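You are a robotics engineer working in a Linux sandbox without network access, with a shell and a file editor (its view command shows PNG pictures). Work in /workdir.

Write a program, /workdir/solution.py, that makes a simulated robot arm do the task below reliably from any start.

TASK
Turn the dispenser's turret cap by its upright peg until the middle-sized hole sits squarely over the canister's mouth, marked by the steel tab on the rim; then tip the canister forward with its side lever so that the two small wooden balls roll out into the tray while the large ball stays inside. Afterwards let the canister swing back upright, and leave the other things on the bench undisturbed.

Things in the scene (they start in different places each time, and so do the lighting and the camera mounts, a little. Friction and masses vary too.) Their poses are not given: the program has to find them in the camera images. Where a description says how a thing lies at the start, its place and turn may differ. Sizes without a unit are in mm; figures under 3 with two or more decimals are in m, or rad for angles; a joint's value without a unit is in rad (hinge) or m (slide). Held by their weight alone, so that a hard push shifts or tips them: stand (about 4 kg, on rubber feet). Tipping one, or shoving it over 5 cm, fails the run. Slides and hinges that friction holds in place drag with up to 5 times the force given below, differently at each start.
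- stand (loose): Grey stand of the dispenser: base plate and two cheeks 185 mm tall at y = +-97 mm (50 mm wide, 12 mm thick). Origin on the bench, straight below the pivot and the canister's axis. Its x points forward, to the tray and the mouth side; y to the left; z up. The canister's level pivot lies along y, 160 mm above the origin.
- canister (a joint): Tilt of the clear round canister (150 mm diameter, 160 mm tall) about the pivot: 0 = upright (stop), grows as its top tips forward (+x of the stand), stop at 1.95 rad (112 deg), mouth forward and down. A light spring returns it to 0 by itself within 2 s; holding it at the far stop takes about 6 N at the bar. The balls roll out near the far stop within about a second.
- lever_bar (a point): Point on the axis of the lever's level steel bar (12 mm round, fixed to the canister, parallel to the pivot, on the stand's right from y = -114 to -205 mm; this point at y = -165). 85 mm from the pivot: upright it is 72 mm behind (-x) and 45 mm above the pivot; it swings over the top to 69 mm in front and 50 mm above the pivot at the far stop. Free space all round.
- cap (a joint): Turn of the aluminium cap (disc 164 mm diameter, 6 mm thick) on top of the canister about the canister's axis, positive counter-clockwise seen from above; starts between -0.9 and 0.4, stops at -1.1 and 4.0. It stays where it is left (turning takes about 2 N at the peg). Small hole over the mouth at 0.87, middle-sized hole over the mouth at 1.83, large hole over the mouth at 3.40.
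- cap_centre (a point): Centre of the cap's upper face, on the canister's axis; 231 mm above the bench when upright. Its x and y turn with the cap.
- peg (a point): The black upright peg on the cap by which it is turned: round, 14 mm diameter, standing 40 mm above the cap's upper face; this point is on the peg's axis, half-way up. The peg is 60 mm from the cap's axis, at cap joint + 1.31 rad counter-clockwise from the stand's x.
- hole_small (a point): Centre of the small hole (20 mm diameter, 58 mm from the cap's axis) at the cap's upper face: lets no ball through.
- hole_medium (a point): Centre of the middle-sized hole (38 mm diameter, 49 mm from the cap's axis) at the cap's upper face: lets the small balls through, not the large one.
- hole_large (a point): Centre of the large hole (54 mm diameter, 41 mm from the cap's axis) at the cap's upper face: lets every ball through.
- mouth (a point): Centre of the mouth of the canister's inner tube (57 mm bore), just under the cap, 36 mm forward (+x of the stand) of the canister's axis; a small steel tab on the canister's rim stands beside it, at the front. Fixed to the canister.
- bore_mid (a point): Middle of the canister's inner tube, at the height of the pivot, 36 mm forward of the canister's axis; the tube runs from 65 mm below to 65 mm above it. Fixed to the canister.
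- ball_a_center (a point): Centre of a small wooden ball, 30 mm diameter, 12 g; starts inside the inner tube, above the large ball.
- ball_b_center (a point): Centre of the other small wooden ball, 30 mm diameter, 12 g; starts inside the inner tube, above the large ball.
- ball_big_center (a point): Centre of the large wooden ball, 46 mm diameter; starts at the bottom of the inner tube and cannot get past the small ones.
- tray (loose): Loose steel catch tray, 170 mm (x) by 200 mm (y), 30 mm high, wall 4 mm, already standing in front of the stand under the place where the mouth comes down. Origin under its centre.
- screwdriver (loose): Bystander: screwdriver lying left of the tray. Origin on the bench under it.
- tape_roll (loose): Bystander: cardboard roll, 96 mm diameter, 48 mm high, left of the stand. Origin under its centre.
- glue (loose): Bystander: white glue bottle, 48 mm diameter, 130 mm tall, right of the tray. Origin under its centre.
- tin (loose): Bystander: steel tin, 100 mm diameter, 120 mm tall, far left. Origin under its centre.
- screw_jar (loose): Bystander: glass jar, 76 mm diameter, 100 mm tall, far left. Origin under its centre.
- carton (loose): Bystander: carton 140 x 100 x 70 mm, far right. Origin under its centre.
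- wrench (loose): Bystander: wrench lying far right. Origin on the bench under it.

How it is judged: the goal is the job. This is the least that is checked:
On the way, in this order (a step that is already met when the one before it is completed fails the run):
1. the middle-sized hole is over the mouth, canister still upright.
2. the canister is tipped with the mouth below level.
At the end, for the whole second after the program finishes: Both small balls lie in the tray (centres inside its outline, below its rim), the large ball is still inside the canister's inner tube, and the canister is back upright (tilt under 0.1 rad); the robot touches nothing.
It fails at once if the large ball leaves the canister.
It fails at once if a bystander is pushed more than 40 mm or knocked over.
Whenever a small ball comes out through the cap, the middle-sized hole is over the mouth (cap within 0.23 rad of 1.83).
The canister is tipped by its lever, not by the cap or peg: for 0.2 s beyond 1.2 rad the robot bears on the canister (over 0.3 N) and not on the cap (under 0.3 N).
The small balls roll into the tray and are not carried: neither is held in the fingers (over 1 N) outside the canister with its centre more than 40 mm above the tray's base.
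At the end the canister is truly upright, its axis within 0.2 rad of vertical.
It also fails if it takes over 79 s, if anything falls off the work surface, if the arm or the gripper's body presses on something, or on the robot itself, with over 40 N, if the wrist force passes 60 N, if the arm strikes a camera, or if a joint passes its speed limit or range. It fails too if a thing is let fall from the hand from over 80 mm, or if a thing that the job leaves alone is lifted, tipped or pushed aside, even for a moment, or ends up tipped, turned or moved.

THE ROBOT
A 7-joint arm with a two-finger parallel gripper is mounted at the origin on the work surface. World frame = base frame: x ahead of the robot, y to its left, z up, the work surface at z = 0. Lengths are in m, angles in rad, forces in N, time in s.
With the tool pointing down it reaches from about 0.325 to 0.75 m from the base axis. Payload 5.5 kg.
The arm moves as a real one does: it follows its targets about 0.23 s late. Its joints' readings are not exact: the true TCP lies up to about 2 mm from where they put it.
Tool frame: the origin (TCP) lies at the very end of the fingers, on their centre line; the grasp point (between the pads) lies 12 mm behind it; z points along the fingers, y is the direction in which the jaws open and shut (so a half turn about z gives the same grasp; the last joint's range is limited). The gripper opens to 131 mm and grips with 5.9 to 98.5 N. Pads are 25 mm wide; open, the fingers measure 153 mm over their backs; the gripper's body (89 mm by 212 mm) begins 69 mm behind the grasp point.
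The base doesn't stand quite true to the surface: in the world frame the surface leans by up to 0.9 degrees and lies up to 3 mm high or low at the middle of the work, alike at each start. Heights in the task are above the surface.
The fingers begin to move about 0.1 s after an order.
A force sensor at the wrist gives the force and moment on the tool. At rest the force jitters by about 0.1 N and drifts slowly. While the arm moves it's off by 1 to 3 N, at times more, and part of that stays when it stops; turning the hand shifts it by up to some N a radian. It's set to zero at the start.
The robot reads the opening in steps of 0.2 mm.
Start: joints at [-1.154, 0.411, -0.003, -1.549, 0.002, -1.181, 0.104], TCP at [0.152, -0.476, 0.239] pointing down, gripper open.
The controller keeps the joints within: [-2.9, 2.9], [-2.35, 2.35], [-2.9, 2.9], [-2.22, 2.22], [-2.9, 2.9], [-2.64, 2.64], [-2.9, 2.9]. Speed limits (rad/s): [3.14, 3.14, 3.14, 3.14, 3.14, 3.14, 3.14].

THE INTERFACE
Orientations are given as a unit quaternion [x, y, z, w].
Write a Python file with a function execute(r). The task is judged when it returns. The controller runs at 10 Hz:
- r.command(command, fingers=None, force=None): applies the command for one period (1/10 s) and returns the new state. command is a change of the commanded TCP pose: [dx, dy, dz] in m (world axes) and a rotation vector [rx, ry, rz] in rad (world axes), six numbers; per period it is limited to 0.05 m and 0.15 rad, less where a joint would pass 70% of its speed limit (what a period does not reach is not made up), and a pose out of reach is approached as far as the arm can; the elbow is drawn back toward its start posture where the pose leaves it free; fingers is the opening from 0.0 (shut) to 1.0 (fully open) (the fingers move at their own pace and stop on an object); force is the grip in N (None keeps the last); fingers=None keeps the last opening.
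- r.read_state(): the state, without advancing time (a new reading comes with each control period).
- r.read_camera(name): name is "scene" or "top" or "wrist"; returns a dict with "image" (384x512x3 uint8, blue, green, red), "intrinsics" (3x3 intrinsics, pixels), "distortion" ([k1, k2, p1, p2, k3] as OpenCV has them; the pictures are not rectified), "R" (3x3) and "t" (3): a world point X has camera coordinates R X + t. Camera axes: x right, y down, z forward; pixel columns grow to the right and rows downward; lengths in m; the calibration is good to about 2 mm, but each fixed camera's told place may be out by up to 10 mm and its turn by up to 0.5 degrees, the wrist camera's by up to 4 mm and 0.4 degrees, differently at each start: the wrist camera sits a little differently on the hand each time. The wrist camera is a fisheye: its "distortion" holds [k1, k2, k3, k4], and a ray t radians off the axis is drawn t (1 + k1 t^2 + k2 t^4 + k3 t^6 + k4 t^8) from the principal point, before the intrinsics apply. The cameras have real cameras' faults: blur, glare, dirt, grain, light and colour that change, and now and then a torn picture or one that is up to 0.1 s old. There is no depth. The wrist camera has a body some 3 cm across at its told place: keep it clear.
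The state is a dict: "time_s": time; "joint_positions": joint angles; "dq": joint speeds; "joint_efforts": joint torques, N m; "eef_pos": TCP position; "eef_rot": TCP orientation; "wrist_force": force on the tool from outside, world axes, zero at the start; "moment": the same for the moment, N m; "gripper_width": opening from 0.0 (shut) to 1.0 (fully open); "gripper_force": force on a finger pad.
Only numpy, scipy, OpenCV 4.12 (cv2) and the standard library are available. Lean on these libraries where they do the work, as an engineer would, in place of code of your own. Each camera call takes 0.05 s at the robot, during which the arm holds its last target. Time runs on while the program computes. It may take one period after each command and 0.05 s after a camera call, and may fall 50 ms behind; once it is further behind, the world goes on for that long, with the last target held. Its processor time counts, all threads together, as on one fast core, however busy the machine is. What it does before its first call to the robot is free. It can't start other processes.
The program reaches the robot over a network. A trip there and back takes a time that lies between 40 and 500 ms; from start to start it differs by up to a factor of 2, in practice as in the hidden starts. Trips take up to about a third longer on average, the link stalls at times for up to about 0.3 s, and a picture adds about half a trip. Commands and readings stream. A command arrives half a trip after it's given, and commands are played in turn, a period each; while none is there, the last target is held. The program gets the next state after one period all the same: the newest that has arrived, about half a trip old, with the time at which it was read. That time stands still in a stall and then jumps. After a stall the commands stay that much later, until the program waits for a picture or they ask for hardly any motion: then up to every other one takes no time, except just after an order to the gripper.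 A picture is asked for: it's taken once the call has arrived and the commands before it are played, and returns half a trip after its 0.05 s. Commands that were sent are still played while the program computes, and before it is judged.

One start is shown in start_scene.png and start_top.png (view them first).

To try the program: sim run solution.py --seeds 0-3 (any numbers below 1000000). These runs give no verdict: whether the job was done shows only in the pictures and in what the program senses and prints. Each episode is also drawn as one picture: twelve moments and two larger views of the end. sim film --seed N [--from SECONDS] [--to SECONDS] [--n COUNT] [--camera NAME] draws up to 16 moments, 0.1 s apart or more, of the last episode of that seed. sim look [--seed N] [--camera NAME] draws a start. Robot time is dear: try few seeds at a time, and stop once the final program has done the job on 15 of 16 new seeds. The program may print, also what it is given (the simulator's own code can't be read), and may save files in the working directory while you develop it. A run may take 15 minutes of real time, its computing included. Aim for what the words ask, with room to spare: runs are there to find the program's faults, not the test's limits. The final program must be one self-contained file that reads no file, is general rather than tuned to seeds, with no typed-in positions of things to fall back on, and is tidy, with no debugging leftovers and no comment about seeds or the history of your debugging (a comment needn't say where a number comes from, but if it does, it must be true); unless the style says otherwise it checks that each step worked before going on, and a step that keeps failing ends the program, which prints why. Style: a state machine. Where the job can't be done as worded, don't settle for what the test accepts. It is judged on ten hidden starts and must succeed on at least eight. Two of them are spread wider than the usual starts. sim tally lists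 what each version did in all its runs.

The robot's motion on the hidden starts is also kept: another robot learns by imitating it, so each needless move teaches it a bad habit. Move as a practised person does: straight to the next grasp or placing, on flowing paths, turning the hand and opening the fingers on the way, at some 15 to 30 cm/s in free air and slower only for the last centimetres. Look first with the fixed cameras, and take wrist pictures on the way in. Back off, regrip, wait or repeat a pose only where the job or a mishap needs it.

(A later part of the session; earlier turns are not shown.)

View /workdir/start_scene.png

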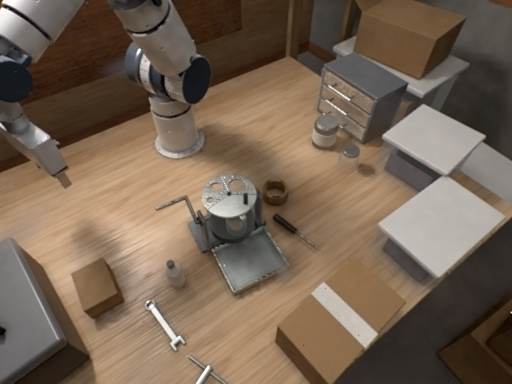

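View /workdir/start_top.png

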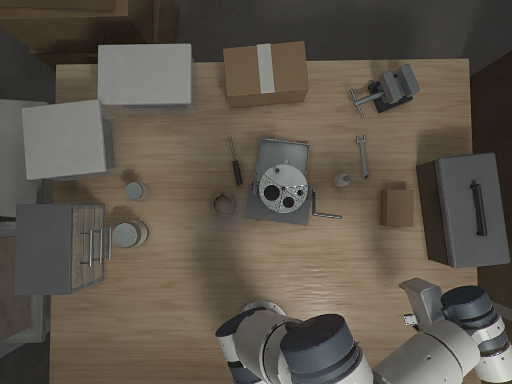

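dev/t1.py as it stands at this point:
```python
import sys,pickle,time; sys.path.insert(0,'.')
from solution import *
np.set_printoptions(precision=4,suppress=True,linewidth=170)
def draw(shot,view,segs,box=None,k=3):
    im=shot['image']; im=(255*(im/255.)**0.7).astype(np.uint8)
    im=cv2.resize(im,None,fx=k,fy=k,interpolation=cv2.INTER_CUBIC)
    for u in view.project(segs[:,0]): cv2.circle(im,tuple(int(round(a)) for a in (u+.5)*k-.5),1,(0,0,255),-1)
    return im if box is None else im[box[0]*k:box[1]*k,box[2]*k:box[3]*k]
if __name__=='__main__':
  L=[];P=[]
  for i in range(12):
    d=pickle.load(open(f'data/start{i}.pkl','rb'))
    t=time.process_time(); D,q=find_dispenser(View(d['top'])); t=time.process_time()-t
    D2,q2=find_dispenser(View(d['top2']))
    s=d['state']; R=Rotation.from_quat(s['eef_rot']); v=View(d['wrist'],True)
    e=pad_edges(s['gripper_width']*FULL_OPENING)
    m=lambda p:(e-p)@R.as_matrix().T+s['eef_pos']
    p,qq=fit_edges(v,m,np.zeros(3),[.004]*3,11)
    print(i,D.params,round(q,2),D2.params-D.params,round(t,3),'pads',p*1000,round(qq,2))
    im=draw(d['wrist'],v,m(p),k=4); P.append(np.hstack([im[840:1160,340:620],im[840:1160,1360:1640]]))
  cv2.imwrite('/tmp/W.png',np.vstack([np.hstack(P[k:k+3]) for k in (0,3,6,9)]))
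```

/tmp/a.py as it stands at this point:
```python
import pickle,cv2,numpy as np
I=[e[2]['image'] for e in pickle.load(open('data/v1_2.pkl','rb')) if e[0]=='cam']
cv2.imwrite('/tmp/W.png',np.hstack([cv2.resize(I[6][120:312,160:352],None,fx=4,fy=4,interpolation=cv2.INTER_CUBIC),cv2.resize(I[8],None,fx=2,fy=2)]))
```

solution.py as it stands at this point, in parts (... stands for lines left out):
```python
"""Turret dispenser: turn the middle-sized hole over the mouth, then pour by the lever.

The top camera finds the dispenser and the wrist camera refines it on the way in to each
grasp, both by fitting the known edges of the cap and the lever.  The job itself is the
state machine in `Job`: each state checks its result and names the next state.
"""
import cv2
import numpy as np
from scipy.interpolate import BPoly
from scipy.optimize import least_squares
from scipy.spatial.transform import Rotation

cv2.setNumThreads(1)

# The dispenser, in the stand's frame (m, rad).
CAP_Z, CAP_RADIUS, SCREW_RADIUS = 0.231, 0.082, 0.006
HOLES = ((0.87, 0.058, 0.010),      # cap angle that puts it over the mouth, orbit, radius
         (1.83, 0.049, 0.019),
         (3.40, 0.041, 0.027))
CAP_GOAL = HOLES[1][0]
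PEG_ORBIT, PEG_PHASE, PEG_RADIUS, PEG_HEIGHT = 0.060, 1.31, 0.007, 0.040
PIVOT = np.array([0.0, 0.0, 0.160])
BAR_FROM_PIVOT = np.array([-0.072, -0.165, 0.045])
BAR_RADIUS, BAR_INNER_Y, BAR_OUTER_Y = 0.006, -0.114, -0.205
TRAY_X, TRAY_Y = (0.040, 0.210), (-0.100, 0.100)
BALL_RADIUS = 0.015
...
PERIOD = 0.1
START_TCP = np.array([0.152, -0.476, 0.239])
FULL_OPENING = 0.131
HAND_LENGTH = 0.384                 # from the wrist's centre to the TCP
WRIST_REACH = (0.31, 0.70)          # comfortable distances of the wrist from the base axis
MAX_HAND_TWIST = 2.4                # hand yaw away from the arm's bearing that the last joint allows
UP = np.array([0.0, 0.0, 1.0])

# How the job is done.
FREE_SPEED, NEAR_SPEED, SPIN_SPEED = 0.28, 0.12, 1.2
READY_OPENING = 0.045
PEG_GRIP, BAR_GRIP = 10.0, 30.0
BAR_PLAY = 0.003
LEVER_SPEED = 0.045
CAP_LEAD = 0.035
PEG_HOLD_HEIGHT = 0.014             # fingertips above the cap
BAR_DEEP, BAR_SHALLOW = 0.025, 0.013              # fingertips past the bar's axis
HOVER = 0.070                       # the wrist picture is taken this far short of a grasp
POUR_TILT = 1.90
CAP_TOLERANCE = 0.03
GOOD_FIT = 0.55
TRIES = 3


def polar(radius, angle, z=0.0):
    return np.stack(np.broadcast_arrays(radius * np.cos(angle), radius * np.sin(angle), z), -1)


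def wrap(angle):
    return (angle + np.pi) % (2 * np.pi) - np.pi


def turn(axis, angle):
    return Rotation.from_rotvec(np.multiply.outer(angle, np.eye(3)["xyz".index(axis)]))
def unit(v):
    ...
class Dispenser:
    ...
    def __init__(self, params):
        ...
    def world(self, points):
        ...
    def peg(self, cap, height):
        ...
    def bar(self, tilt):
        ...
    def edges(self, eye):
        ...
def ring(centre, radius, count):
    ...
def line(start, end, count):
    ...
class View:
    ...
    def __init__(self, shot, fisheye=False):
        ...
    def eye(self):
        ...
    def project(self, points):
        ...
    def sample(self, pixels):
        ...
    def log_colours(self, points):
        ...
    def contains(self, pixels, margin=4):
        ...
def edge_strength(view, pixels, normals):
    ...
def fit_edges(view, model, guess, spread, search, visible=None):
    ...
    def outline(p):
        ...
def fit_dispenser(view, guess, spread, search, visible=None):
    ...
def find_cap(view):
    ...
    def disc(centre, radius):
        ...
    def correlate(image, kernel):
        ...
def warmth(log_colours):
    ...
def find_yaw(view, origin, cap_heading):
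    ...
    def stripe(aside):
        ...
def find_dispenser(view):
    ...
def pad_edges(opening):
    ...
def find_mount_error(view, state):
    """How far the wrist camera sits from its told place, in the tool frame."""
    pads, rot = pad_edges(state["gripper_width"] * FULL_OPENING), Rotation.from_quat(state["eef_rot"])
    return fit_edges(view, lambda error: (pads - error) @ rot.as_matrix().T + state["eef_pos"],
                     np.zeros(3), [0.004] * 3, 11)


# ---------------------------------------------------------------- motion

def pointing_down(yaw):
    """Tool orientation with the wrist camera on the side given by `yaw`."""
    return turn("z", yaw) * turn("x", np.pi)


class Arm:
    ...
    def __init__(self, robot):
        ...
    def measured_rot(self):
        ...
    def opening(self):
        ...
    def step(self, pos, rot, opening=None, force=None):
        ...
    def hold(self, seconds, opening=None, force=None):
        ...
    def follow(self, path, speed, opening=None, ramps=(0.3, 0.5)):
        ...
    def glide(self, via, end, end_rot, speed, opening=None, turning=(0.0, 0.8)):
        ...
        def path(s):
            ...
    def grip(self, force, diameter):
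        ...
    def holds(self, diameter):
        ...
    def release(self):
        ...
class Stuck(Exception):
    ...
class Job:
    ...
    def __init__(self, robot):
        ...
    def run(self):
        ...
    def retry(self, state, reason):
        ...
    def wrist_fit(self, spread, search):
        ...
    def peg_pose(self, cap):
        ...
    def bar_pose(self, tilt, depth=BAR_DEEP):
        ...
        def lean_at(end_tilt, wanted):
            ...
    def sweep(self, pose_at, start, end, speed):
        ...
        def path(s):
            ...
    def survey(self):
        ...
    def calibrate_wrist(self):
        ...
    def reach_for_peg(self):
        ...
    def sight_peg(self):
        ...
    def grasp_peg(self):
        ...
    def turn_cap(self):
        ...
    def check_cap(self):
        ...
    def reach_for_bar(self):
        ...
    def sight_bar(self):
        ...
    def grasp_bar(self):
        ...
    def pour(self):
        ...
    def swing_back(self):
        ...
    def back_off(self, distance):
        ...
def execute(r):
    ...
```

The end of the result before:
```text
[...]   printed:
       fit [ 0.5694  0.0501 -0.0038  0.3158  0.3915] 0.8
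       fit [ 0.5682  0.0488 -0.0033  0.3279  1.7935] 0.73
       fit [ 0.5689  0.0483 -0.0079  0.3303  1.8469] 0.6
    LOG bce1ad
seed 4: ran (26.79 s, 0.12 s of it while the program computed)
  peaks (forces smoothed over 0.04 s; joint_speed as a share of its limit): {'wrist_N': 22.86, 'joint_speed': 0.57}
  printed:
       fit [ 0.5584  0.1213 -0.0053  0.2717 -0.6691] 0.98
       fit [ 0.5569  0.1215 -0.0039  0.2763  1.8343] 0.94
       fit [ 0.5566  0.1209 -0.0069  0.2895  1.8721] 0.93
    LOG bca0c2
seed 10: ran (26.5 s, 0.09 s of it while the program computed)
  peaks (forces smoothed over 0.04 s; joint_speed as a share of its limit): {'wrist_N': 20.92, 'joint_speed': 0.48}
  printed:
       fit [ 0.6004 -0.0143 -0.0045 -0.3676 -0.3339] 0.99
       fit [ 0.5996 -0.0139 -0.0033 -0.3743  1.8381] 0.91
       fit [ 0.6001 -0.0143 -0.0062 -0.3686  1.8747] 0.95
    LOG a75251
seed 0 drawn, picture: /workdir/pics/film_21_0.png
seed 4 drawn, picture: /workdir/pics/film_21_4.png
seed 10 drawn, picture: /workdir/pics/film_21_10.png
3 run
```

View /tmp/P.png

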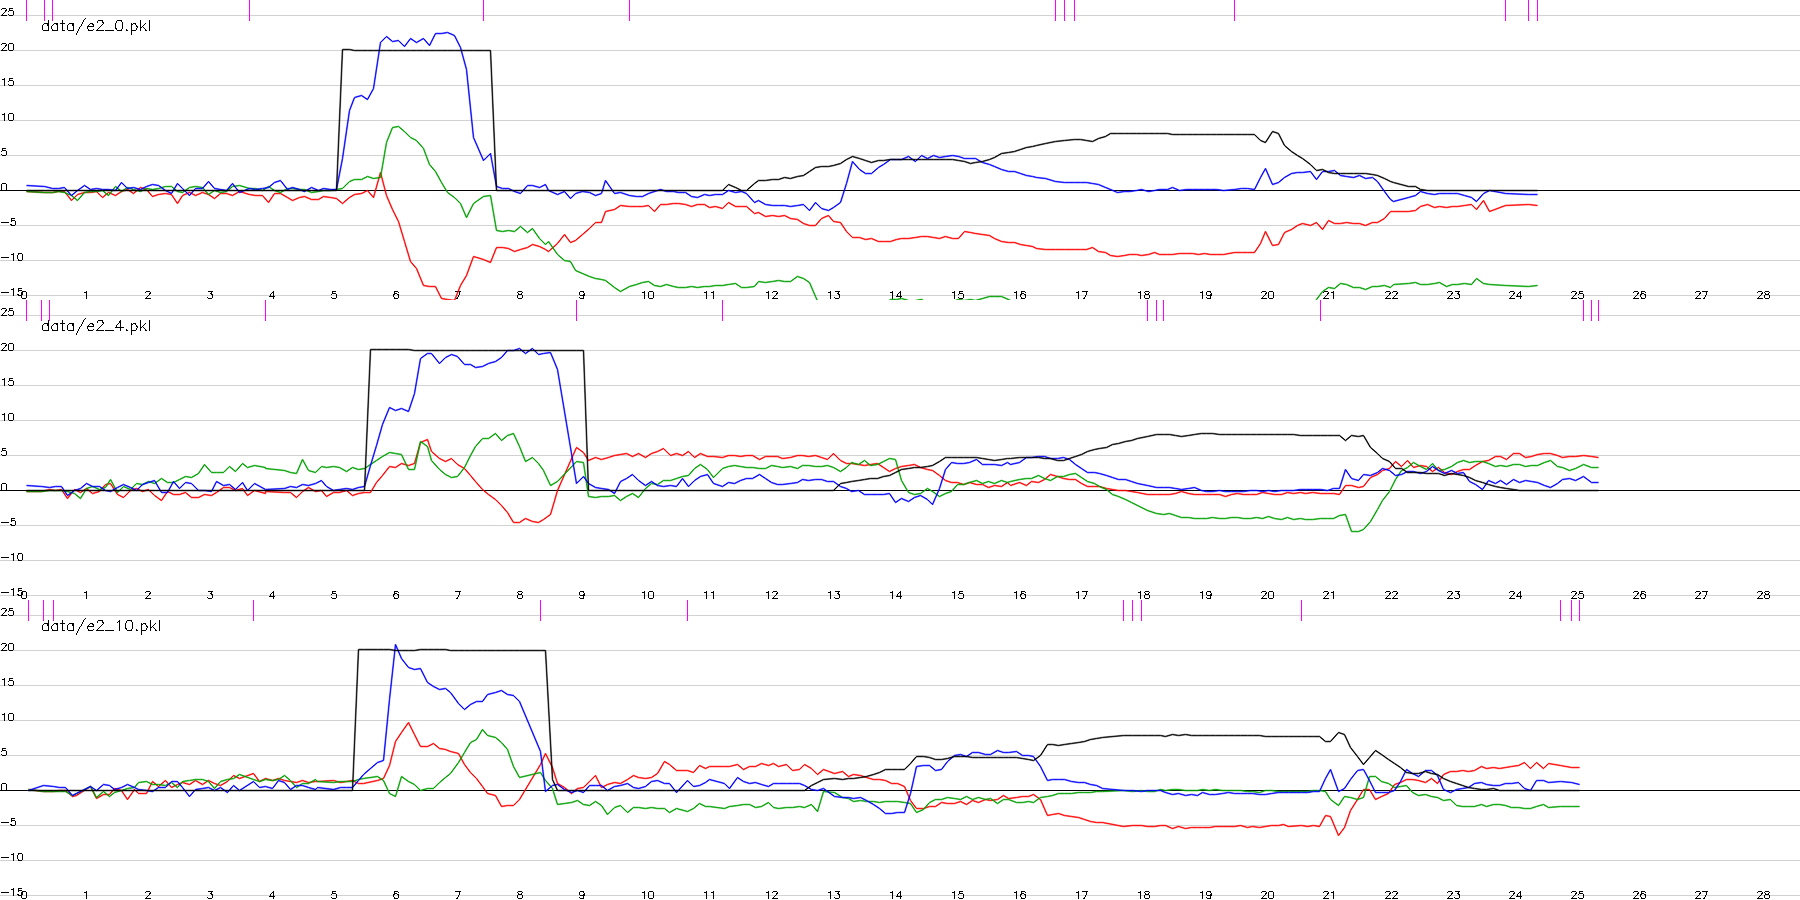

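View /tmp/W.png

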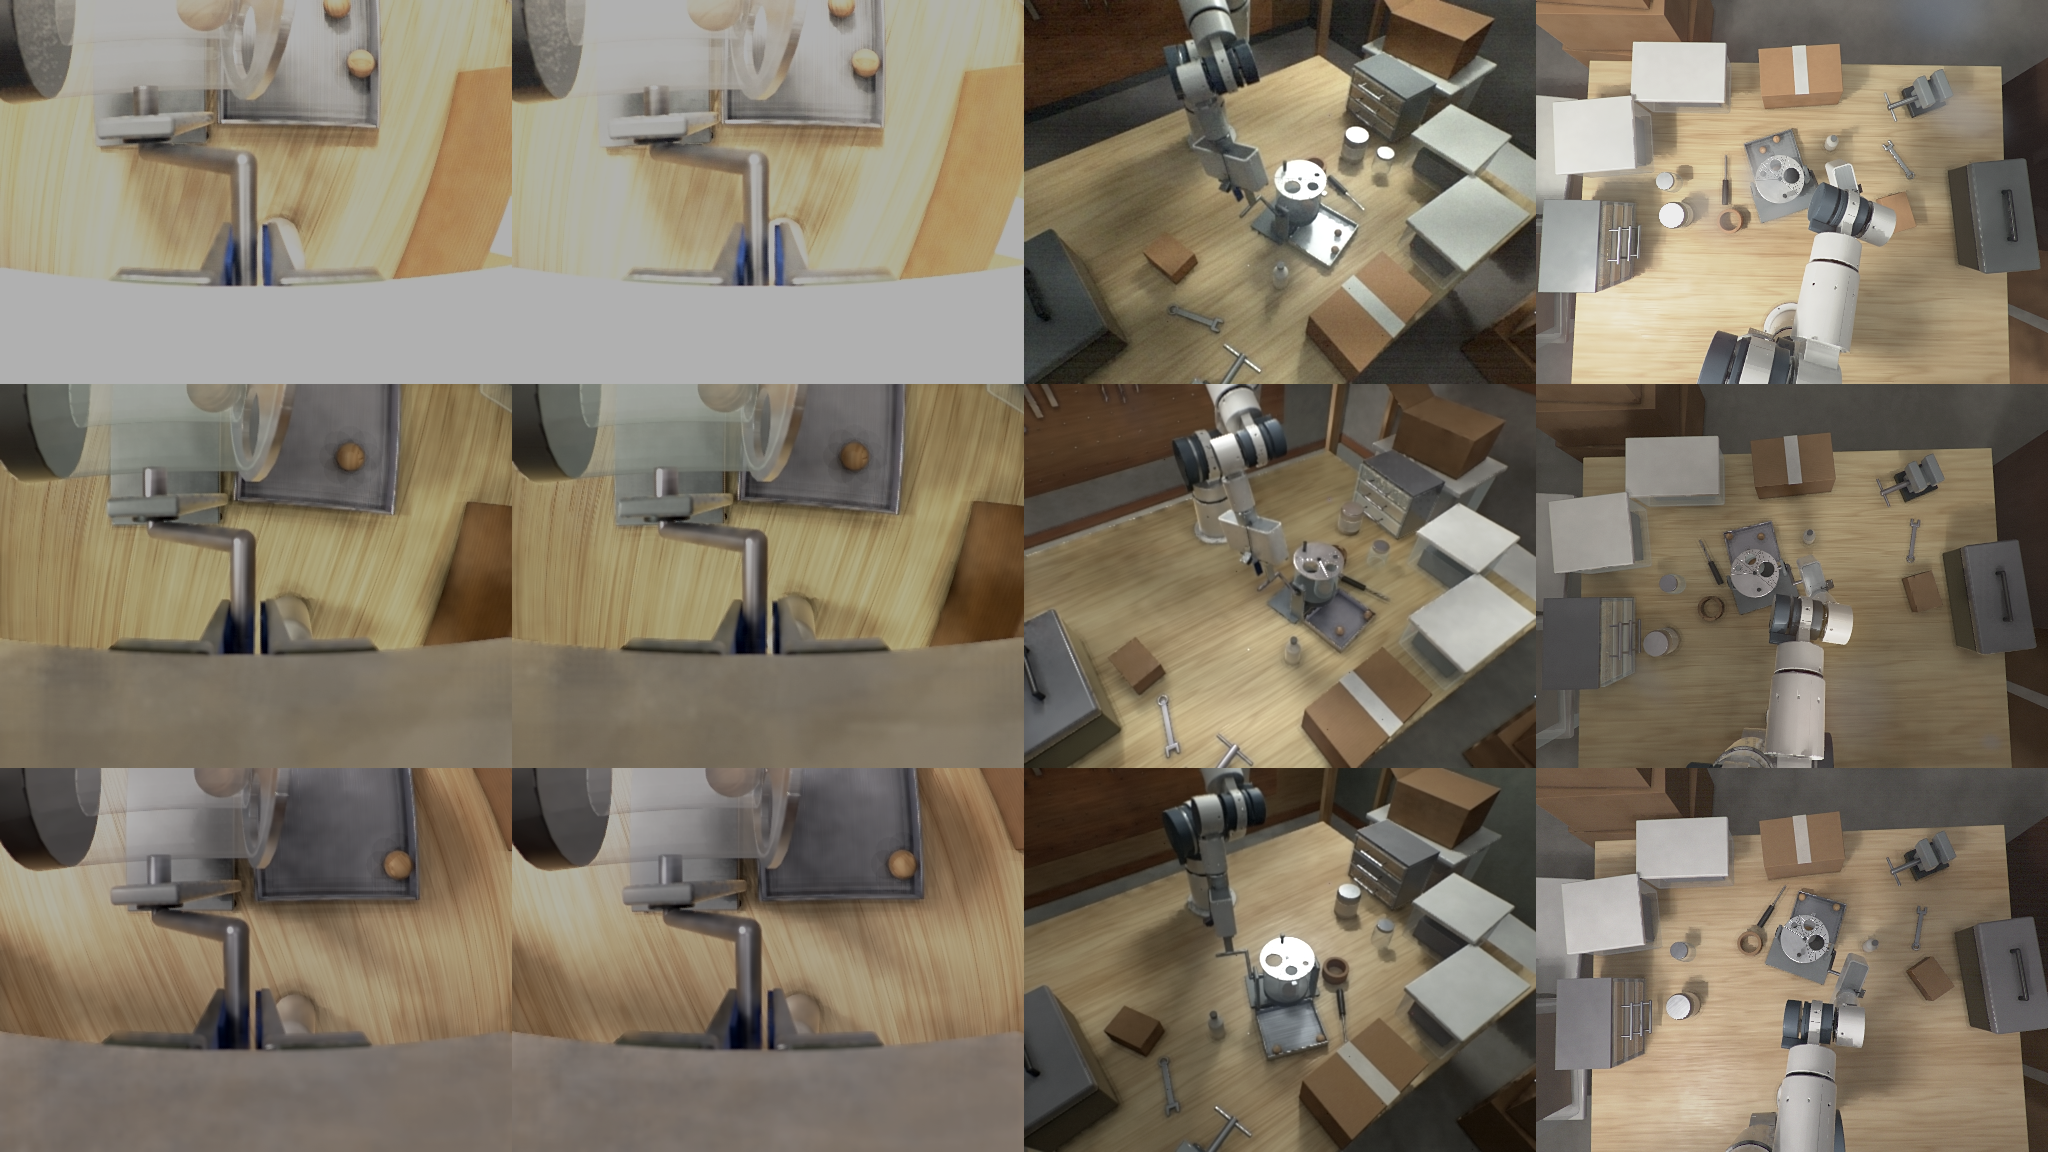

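```bash
cd /workdir; sim film --seed 10 --from 15 --to 18 --n 16 --camera wrist; cp pics/$(ls -t pics | head -1) /tmp/F.png; cat > dev/t3.py <<'E'
from t1 import *
import solution
for f in ['v2_1','e2_0','e2_4','e2_10']:
    L=[e for e in pickle.load(open(f'data/{f}.pkl','rb')) if e[0]=='cam']
    D,q=find_dispenser(View(L[0][2])); D0=Dispenser([*D.origin[:2],0,D.yaw,1.83])
    E,q=fit_dispenser(View(L[-2][2]),D0,[.005,.005,.003,.003,.1],2); print(f,'top end',E.params,round(q,2))
    E,q=fit_dispenser(View(L[-3][2]),D0,[.01,.01,.003,.02,.1],9); print(f,'scene end',E.params,round(q,2))
    me,_=find_mount_error(View(L[2][2],True),L[2][3])
    for k in (4,5,-1):
        v=View(L[k][2],True); s=L[k][3]; R=Rotation.from_quat(s['eef_rot']); v.t=v.t-v.R@R.apply(me)
        row=v.project(s['eef_pos']+R.apply([-.01,0,0]))[1]
        E,q=fit_dispenser(v,D0,[.01,.01,.003,.02,.1],26,lambda P:v.project(P)[:,1]<row)
        b=E.bar(0.); print('  ',k,E.params,round(q,2),'bar',D0.rot.inv().apply(b-D0.bar(0.))*1000)
E
python3 dev/t3.py
```

View /tmp/F.png

```text
picture: /workdir/pics/part_2_10.png
v2_1 top end [ 0.4713  0.0895 -0.0209  0.1551  1.8138] 0.89
v2_1 scene end [ 0.4855  0.0751 -0.0019  0.1728  1.7924] 0.97
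   4 [ 0.4762  0.0795 -0.0029  0.1541  1.8176] 0.92 bar [  3.2979 -10.1225  -2.9389]
   5 [ 0.4764  0.0795 -0.005   0.1626  1.8202] 0.98 bar [  4.8809 -10.7231  -5.0113]
   -1 [ 0.4766  0.0807 -0.0022  0.1596  1.8117] 0.98 bar [ 4.7389 -9.3726 -2.2346]
e2_0 top end [ 0.5727  0.0485 -0.0077  0.3149  1.8127] 0.86
e2_0 scene end [0.5688 0.0489 0.007  0.3187 1.788 ] 0.95
   4 [ 0.5684  0.0489 -0.0033  0.3267  1.7966] 0.7 bar [-1.956   0.8944 -3.2595]
   5 [ 0.5723  0.0422 -0.0004  0.3104  1.7551] 0.34 bar [-2.9431 -5.5241 -0.4059]
   -1 [0.5728 0.0347 0.0049 0.3246 1.7775] 0.51 bar [ -2.4436 -13.798    4.9376]
e2_4 top end [ 0.5545  0.1236 -0.0212  0.2718  1.8389] 0.83
e2_4 scene end [0.5497 0.12   0.0006 0.2841 1.8132] 0.97
   4 [ 0.5569  0.1214 -0.0039  0.2759  1.8343] 0.94 bar [ 2.7493 -2.4991 -3.8762]
   5 [ 0.5566  0.1209 -0.0071  0.2894  1.8738] 0.91 bar [ 4.5645 -3.8312 -7.0561]
   -1 [ 0.5574  0.1225 -0.0045  0.282   1.8454] 0.96 bar [ 4.5234 -2.0841 -4.4752]
e2_10 top end [ 0.5976 -0.0126 -0.0145 -0.3674  1.8521] 0.87
e2_10 scene end [ 0.6054 -0.008   0.003  -0.3708  1.8417] 0.98
   4 [ 0.5997 -0.0139 -0.0032 -0.3741  1.8384] 0.92 bar [ 1.516   0.2313 -3.2071]
   5 [ 0.6001 -0.0142 -0.0061 -0.3688  1.8751] 0.95 bar [ 2.8537 -0.3562 -6.1328]
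   -1 [ 0.6012 -0.0135 -0.005  -0.3728  1.8615] 0.98 bar [ 2.976   1.029  -4.9824]
```

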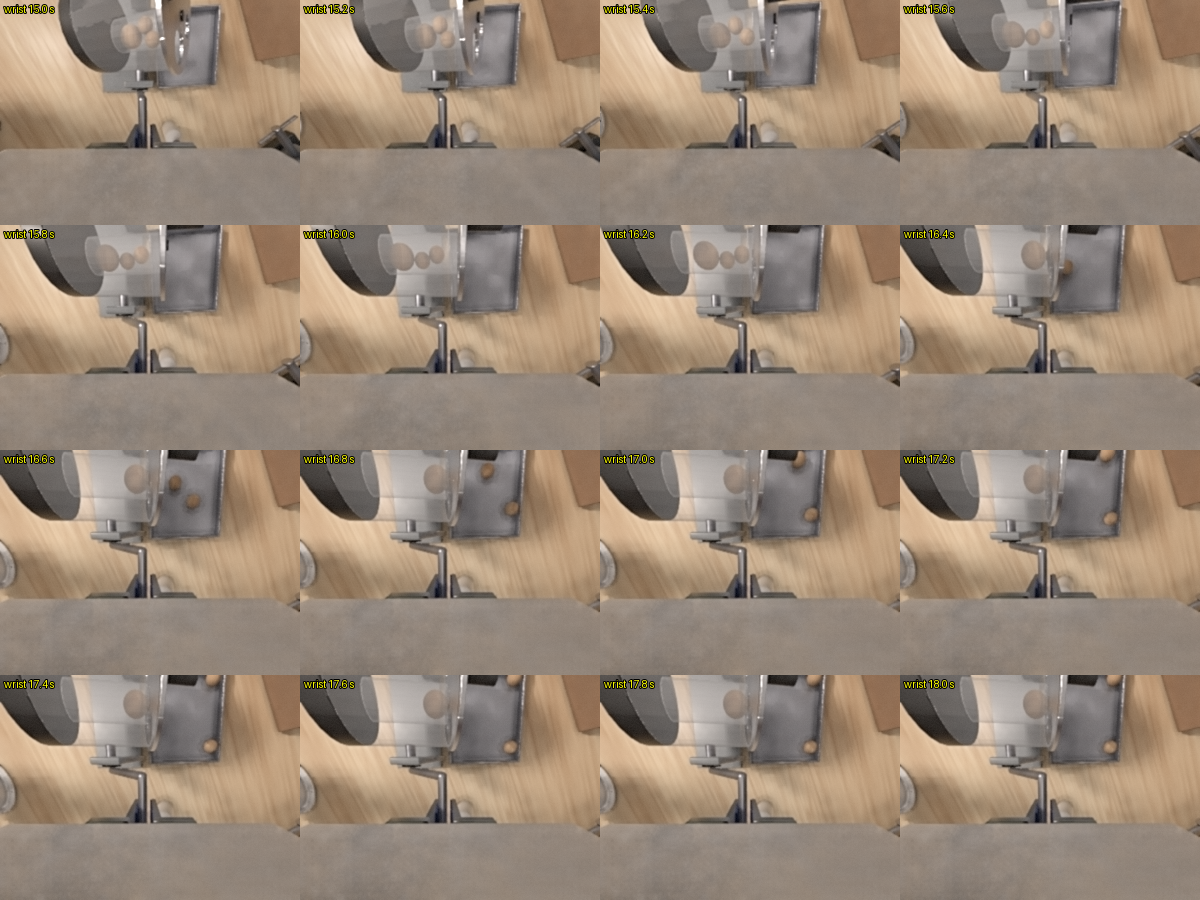

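```bash
cd /workdir; python3 - <<'E'
s=open('solution.py').read()
head=s[:s.index('# How the job is done.')]
mid=s[s.index('def polar('):s.index('# ---------------------------------------------------------------- motion')]
head=head.replace('''The top camera finds the dispenser and the wrist camera refines it on the way in to each
grasp, both by fitting the known edges of the cap and the lever.  The job itself is the
state machine in `Job`: each state checks its result and names the next state.
''','''The top camera finds the dispenser and the wrist camera refines it, both by fitting the known
edges of the cap and the lever.  The job is the state machine in `Job`: each state checks its
result and names the next state.

The stand tips forward under a level push of about 8 N at the bar, and the spring takes most of
that.  So the bar is not clamped, which would add friction, but cradled between the fingers, and
the pushing pad slides along so that its friction drags the bar the way the lever is meant to go.
''').replace('from scipy.optimize','from scipy.ndimage import gaussian_filter\nfrom scipy.optimize')
conf='''# How the job is done.
FREE_SPEED, NEAR_SPEED, SPIN_SPEED = 0.28, 0.14, 1.25      # m/s, m/s, rad/s
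TURN_RATE, TIP_RATE, RETURN_RATE = 1.2, 0.6, 1.0           # of the cap and the canister, rad/s
READY_OPENING = 0.045
HOVER = 0.070                       # the hand looks, and ends, this far off a grasp
PEG_GRIP = 10.0
PEG_HOLD_HEIGHT = 0.014             # fingertips above the cap
CAP_LEAD = 0.035                    # the cap trails the hand by this as pads and arm give
CAP_TOLERANCE = 0.045
CRADLE_PLAY, CRADLE_FORCE = 0.003, 30.0
HAND_LEANS = (-0.30, 0.25)          # forward lean of the hand at the two ends of the swing
POUR_TILT, POUR_TIME = 1.90, 0.8
# How far the fingertips reach past the bar's axis, as (tilts, depths).
TIPPING_DEPTH = ((0.0, 0.75, POUR_TILT), (0.025, 0.014, 0.019))
RETURN_DEPTH = ((0.9, POUR_TILT), (0.032, 0.023))
GOOD_FIT = 0.5
TRIES = 3


'''
mid+='''def find_balls(view, stand):
    """Centres, in the stand's frame, of the wood-coloured spots in the steel tray."""
    cell, inset = 0.002, 0.013
    xs, ys = (np.arange(low + inset, high - inset, cell) for low, high in (TRAY_X, TRAY_Y))
    grid = np.stack(np.broadcast_arrays(xs[:, None], ys, BALL_RADIUS), -1)
    points, centre = stand.world(grid), stand.world(CAP_Z * UP)
    rays = view.eye - points
    at_cap = points + rays * (centre[2] - points[..., 2:]) / rays[..., 2:]
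    in_sight = np.linalg.norm(at_cap - centre, axis=-1) > CAP_RADIUS + 0.004
    tint = warmth(view.log_colours(points))
    excess = np.clip(tint - np.median(tint[in_sight]), 0, 0.3) * in_sight
    score = gaussian_filter(excess, 0.007 / cell, mode="constant")
    balls = []
    while score.max() > 0.14:
        balls.append(grid[np.unravel_index(score.argmax(), score.shape)])
        score[np.linalg.norm(grid - balls[-1], axis=-1) < 1.6 * BALL_RADIUS] = 0
    return balls


'''
tail='''# ---------------------------------------------------------------- motion

def pointing_down(yaw):
    """Tool orientation with the wrist camera on the side given by `yaw`."""
    return turn("z", yaw) * turn("x", np.pi)


class Arm:
    """Streams smooth paths to the controller and keeps track of the commanded pose."""

    def __init__(self, robot):
        self.robot = robot
        self.state = robot.read_state()
        self.pos = START_TCP.copy()
        self.rot = pointing_down(self.measured_rot.as_euler("ZYX")[0])

    @property
    def measured_rot(self):
        return Rotation.from_quat(self.state["eef_rot"])

    @property
    def opening(self):
        return self.state["gripper_width"] * FULL_OPENING

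    def step(self, pos, rot, opening=None, force=None):
        change = np.r_[pos - self.pos, (rot * self.rot.inv()).as_rotvec()]
        fingers = None if opening is None else opening / FULL_OPENING
        self.state = self.robot.command(change, fingers=fingers, force=force)
        self.pos, self.rot = pos, rot

    def hold(self, seconds, opening=None, force=None):
        for _ in range(round(seconds / PERIOD)):
            self.step(self.pos, self.rot, opening, force)

    def wait_for(self, condition, seconds=1.5):
        for _ in range(round(seconds / PERIOD)):
            if condition():
                return True
            self.hold(PERIOD)
        return False

    def arrived(self):
        """Wait for the hand to reach its target; if it does not, go on from where it is."""
        if self.wait_for(lambda: np.linalg.norm(self.state["eef_pos"] - self.pos) < 0.005):
            return True
        self.pos, self.rot = np.array(self.state["eef_pos"]), self.measured_rot
        return False

    def follow(self, path, seconds, ramps=(0.4, 0.5), opening=None):
        """Run path(s) from 0 to 1 at a rate of 1 / `seconds`, easing in and out over `ramps`."""
        count = int(np.ceil((seconds + sum(ramps) / 2) / PERIOD))
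        t = (np.arange(count) + 0.5) * PERIOD
        rate = np.minimum(1, np.minimum(t / ramps[0], t[::-1] / ramps[1]))
        pos, rot = path(np.cumsum(rate) / rate.sum())
        for k in range(count):
            self.step(pos[k], rot[k], opening)

    def sweep(self, pose_at, start, end, rate):
        """Carry on from the present pose along pose_at(angle), from one angle to another."""
        offset = self.pos - pose_at(start)[0]

        def path(s):
            pos, rot = pose_at(start + s * (end - start))
            return pos + offset, rot

        self.follow(path, abs(end - start) / rate)

    def glide(self, via, end, end_rot, speed, opening=None, turning=(0.0, 0.85)):
        """A Bezier curve through free air; the hand turns over the `turning` part of it."""
        curve = BPoly(np.array([self.pos, *via, end])[:, None], [0, 1])
        knots = np.linspace(0, 1, 200)
        arc = np.r_[0, np.cumsum(np.linalg.norm(np.diff(curve(knots), axis=0), axis=1))]
        start_rot, spin = self.rot, (end_rot * self.rot.inv()).as_rotvec()

        def path(s):
            turned = Rotation.from_rotvec(np.outer(np.interp(s, turning, [0, 1]), spin))
            return curve(np.interp(s * arc[-1], arc, knots)), turned * start_rot

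        spin_time = np.linalg.norm(spin) / SPIN_SPEED / (turning[1] - turning[0])
        self.follow(path, max(arc[-1] / speed, spin_time), (0.3, 0.6), opening)

    def release(self):
        self.hold(0.2, READY_OPENING)

    def back_off(self):
        self.release()
        self.glide([], self.pos - self.rot.apply(HOVER * UP), self.rot, FREE_SPEED)


# ---------------------------------------------------------------- the job

class Stuck(Exception):
    """A step keeps failing."""


class Job:
    """The state machine.  Each state is a method that returns the next one, or None."""

    def __init__(self, robot):
        self.robot = robot
        self.arm = Arm(robot)
        self.dispenser = None
        self.as_found = {}              # the dispenser at the start, as each fixed camera saw it
        self.mount_error = np.zeros(3)
        self.lead = 0.0                 # how far the hand is ahead of the peg it pushes
        self.failures = {}

    def run(self):
        state = self.survey
        try:
            while state:
                print(state.__name__, round(self.arm.state["time_s"], 1), (1000 * (self.arm.state["eef_pos"] - self.arm.pos)).round(1)) #DBG
                state = state()
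        except Stuck as reason:
            print(f"Stopped in {state.__name__}: {reason}.")

    def retry(self, state, reason):
        self.failures[reason] = self.failures.get(reason, 0) + 1
        if self.failures[reason] >= TRIES:
            raise Stuck(reason)
        print(f"Trying again: {reason}.")
        return state

    def wrist_fit(self, spread, search):
        """Refine the dispenser's pose from a wrist picture; tell whether the fit was good."""
        view = View(self.robot.read_camera("wrist"), fisheye=True)
        tcp, rot = self.arm.state["eef_pos"], self.arm.measured_rot
        view.t = view.t - view.R @ rot.apply(self.mount_error)
        gripper_row = view.project(tcp + rot.apply([-0.010, 0.0, 0.0]))[1]
        found, quality = fit_dispenser(view, self.dispenser, spread, search,
                                       lambda points: view.project(points)[:, 1] < gripper_row)
        print('   fit', found.params.round(4), round(quality,2)) #DBG
        if quality > GOOD_FIT:
            self.dispenser = found
        return quality > GOOD_FIT

    def peg_pose(self, cap):
        """The hand on the peg: jaws along the peg's path, camera over the cap."""
        stand = self.dispenser
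        bearing = np.arctan2(stand.origin[1], stand.origin[0])
        twist = np.maximum(wrap(stand.yaw - bearing) + cap + PEG_PHASE - np.pi, -MAX_HAND_TWIST)
        return stand.peg(cap, PEG_HOLD_HEIGHT), pointing_down(bearing + twist)

    def reachable_lean(self, tilt, wanted):
        """The hand's lean nearest to `wanted` that keeps the wrist within easy reach."""
        leans = np.linspace(-0.5, 0.5, 101)
        forward = self.dispenser.rot.apply([1.0, 0.0, 0.0])
        wrists = self.dispenser.bar(tilt) + np.outer(HAND_LENGTH * np.sin(leans), forward)
        reach = np.linalg.norm(wrists[:, :2], axis=1)
        strain = np.abs(reach - np.clip(reach, *WRIST_REACH))
        return leans[np.argmin(100 * strain + np.abs(leans - wanted))]

    def bar_pose(self, tilt, depths=TIPPING_DEPTH):
        """The hand astride the bar, its rear pad touching, leaning with the lever."""
        ends = (0.0, POUR_TILT)
        lean = np.interp(tilt, ends, list(map(self.reachable_lean, ends, HAND_LEANS)))
        rot = self.dispenser.rot * turn("y", lean) * pointing_down(np.pi / 2)
        from_bar = np.multiply.outer(np.interp(tilt, *depths), UP) + [0.0, CRADLE_PLAY / 2, 0.0]
        return self.dispenser.bar(tilt) + rot.apply(from_bar), rot

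    def holds_peg(self):
        return abs(self.arm.opening - 2 * PEG_RADIUS) < 0.004

    # The states, in the order of the job.

    def survey(self):
        found, quality = find_dispenser(View(self.robot.read_camera("top")))
        print('   top', found.params.round(4), round(quality,2)) #DBG
        if quality < GOOD_FIT:
            return self.retry(self.survey, "the top camera does not show the dispenser")
        self.dispenser = Dispenser([*found.origin[:2], 0.0, found.yaw, found.cap])
        aside, _ = fit_dispenser(View(self.robot.read_camera("scene")), self.dispenser,
                                 [0.01, 0.01, 0.001, 0.02, 0.03], 11)
        self.as_found = {"scene": aside, "top": found}
        return self.calibrate_wrist

    def calibrate_wrist(self):
        view = View(self.robot.read_camera("wrist"), fisheye=True)
        self.mount_error, quality = find_mount_error(view, self.robot.read_state())
        print('   mount', (1000 * self.mount_error).round(1), round(quality,2)) #DBG
        if quality < GOOD_FIT:
            return self.retry(self.calibrate_wrist, "the wrist camera does not show the pads")
        return self.reach_for_peg

    def reach_for_peg(self):
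        pos, rot = self.peg_pose(self.dispenser.cap)
        hover = pos + HOVER * UP
        rise = self.arm.pos + [0.25, 0.25, 1.2] * (hover - self.arm.pos)
        self.arm.glide([rise, hover + 0.03 * UP], hover, rot, FREE_SPEED, READY_OPENING)
        return self.sight_peg

    def sight_peg(self):
        self.arm.hold(0.2)
        if not self.wrist_fit([0.01, 0.01, 0.003, 0.01, 0.05], 30):
            return self.retry(self.sight_peg, "the wrist camera does not show the cap")
        return self.grasp_peg

    def grasp_peg(self):
        pos, rot = self.peg_pose(self.dispenser.cap)
        self.arm.glide([pos + 0.06 * UP, pos + 0.03 * UP], pos, rot, NEAR_SPEED, turning=(0, 0.6))
        self.arm.hold(0.3, 0.0, PEG_GRIP)
        self.arm.wait_for(lambda: self.arm.state["gripper_force"] > PEG_GRIP / 2)
        self.lead = 0.0
        if self.arm.arrived() and self.holds_peg():
            return self.turn_cap
        self.arm.back_off()
        return self.retry(self.sight_peg, "the fingers missed the peg")

    def turn_cap(self):
        stand = self.dispenser
        lead = CAP_LEAD * np.sign(CAP_GOAL - stand.cap)
        self.arm.sweep(self.peg_pose, stand.cap + self.lead, CAP_GOAL + lead, TURN_RATE)
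        self.dispenser, self.lead = Dispenser([*stand.origin, stand.yaw, CAP_GOAL]), lead
        self.arm.hold(0.3)
        if self.holds_peg():
            return self.check_cap
        self.arm.back_off()
        return self.retry(self.find_peg_again, "the peg slipped out of the fingers")

    def find_peg_again(self):
        view = View(self.robot.read_camera("wrist"), fisheye=True)
        guesses = (Dispenser([*self.dispenser.params[:4], cap]) for cap in np.arange(-1.1, 2.4, 0.1))
        fits = [fit_dispenser(view, guess, [0.004, 0.004, 0.003, 0.01, 0.1], 10) for guess in guesses]
        found, quality = max(fits, key=lambda fit: fit[1])
        if quality < GOOD_FIT:
            return self.retry(self.find_peg_again, "the wrist camera does not show the cap")
        self.dispenser = found
        return self.reach_for_peg

    def check_cap(self):
        if not self.wrist_fit([0.004, 0.004, 0.003, 0.02, 0.1], 10):
            return self.retry(self.check_cap, "the turned cap cannot be made out")
        if abs(self.dispenser.cap - CAP_GOAL) > CAP_TOLERANCE:
            return self.retry(self.turn_cap, "the hole is not squarely over the mouth")
        return self.reach_for_bar

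    def reach_for_bar(self):
        pos, rot = self.bar_pose(0.0)
        self.arm.release()
        above = self.arm.pos + 0.085 * UP
        via = [above, above, pos - rot.apply(0.11 * UP), pos - rot.apply(0.08 * UP)]
        self.arm.glide(via, pos, rot, FREE_SPEED, turning=(0.08, 0.8))
        return self.cradle_bar

    def cradle_bar(self):
        self.arm.hold(0.2, 2 * BAR_RADIUS + CRADLE_PLAY, CRADLE_FORCE)
        if self.arm.arrived():
            return self.pour
        self.arm.back_off()
        return self.retry(self.regrasp_bar, "the hand did not get astride the bar")

    def regrasp_bar(self):
        self.arm.hold(0.3)
        self.wrist_fit([0.004, 0.004, 0.002, 0.02, 0.03], 20)
        pos, rot = self.bar_pose(0.0)
        self.arm.glide([pos - rot.apply(0.05 * UP)], pos, rot, NEAR_SPEED)
        return self.cradle_bar

    def pour(self):
        self.arm.sweep(self.bar_pose, 0.0, POUR_TILT, TIP_RATE)
        # Sinking slowly keeps the pad's friction pressing the bar down while the balls roll out.
        pos, rot = self.bar_pose(POUR_TILT, RETURN_DEPTH)
        for point in np.linspace(self.arm.pos, pos, round(POUR_TIME / PERIOD) + 1)[1:]:
            self.arm.step(point, rot)
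        return self.swing_back

    def swing_back(self):
        spring_felt = self.arm.state["gripper_force"] > 0.5
        self.arm.sweep(lambda tilt: self.bar_pose(tilt, RETURN_DEPTH), POUR_TILT, 0.0, RETURN_RATE)
        self.arm.back_off()
        if not spring_felt:
            return self.retry(self.regrasp_bar, "the lever was not between the fingers")
        return self.inspect

    def inspect(self):
        upright, balls = False, 0
        for name, before in self.as_found.items():
            view = View(self.robot.read_camera(name))
            guess = Dispenser([*before.params[:4], CAP_GOAL])
            now, quality = fit_dispenser(view, guess, [0.005, 0.005, 0.0001, 0.02, 0.05], 4)
            print('   end', name, (1000 * (now.origin - before.origin)).round(1), round(now.yaw - before.yaw, 3), round(now.cap, 3), round(quality, 2), np.round(find_balls(view, before), 3).tolist()) #DBG
            if quality > GOOD_FIT and np.linalg.norm(now.origin - before.origin) < 0.006:
                upright = True
            balls = max(balls, len(find_balls(view, before)))
        if not upright:
            self.arm.hold(1.0)
            return self.retry(self.inspect, "the canister is not seen back upright in its place")
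        if balls < 2:
            return self.retry(self.regrasp_bar, "two balls are not seen in the tray")
        print("Done: two balls in the tray, canister upright.")
        return None


def execute(r):
    Job(r).run()
'''
open('solution.py','w').write(head+conf+mid+tail)
E
cat > dev/t4.py <<'E'
from t1 import *
import glob,solution
rows=[]
src=open('solution.py').read(); src=src[src.index('def find_balls'):src.index('# ---------------------------------------------------------------- motion')].replace('    balls = []','    balls = []; pk=[]; global LAST; LAST=(view.sample(view.project(points)),score.copy(),pk)').replace('> 0.14:','> 0.03 and len(pk)<3:\n        pk.append(round(float(score.max()),3))')
exec(src)
def show(top0,sc0,top1,sc1,name):
    D,q=find_dispenser(View(top0)); A,qa=fit_dispenser(View(sc0),Dispenser([*D.origin[:2],0,D.yaw,D.cap]),[.01,.01,.001,.02,.03],11)
    o=[];ims=[]
    for v,S in ((sc1,A),(top1,D)):
        find_balls(View(v),S); o.append(LAST[2]); ims+=[LAST[0].astype(np.uint8),cv2.cvtColor((LAST[1]*800).clip(0,255).astype(np.uint8),8)]
    print(name,round(q,2),round(qa,2),o); rows.append(cv2.resize(np.hstack(ims),None,fx=1.5,fy=1.5))
for a in sys.argv[1:]:
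    d=pickle.load(open(a,'rb'))
    if isinstance(d,dict): show(d['top'],d['scene'],d['top2'],d['scene2'],a)
    else:
        T=[e[2] for e in d if e[0]=='cam' and e[1]=='top'];S=[e[2] for e in d if e[0]=='cam' and e[1]=='scene']
        show(T[0],S[0],T[-1],S[-1],a)
while len(rows)%3: rows.append(rows[0]*0)
cv2.imwrite('/tmp/W.png',np.vstack([np.hstack(rows[k:k+3]) for k in range(0,len(rows),3)]))
E
python3 dev/t4.py data/v2_1.pkl data/e2_*.pkl data/v1_*.pkl data/start*.pkl
```

View /tmp/W.png

```text
data/v2_1.pkl 0.99 0.99 [[0.203, 0.173, 0.059], [0.257, 0.25, 0.054]]
data/e2_0.pkl 1.0 0.95 [[0.126, 0.088], [0.274, 0.243, 0.039]]
data/e2_10.pkl 0.94 1.0 [[0.265, 0.251, 0.069], [0.265, 0.239, 0.039]]
data/e2_4.pkl 0.93 0.88 [[0.272, 0.223, 0.102], [0.268, 0.195, 0.034]]
data/v1_1.pkl 0.99 0.99 [[], []]
data/v1_2.pkl 0.95 0.88 [[0.096, 0.076, 0.064], []]
data/start0.pkl 1.0 0.94 [[], []]
data/start1.pkl 0.99 0.98 [[0.036], [0.034]]
data/start10.pkl 0.94 1.0 [[], []]
data/start11.pkl 0.94 0.84 [[0.155, 0.127, 0.124], []]
data/start2.pkl 0.95 0.88 [[0.098, 0.083, 0.063], []]
data/start3.pkl 0.97 0.83 [[0.147, 0.127, 0.123], [0.039, 0.036, 0.033]]
data/start4.pkl 0.93 0.82 [[0.052, 0.039, 0.034], []]
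data/start5.pkl 1.0 0.89 [[], []]
data/start6.pkl 0.97 0.99 [[0.037, 0.036, 0.036], []]
data/start7.pkl 0.99 0.7 [[0.071, 0.066, 0.058], []]
data/start8.pkl 0.96 0.9 [[], []]
data/start9.pkl 0.98 0.87 [[0.103, 0.091, 0.084], []]
```

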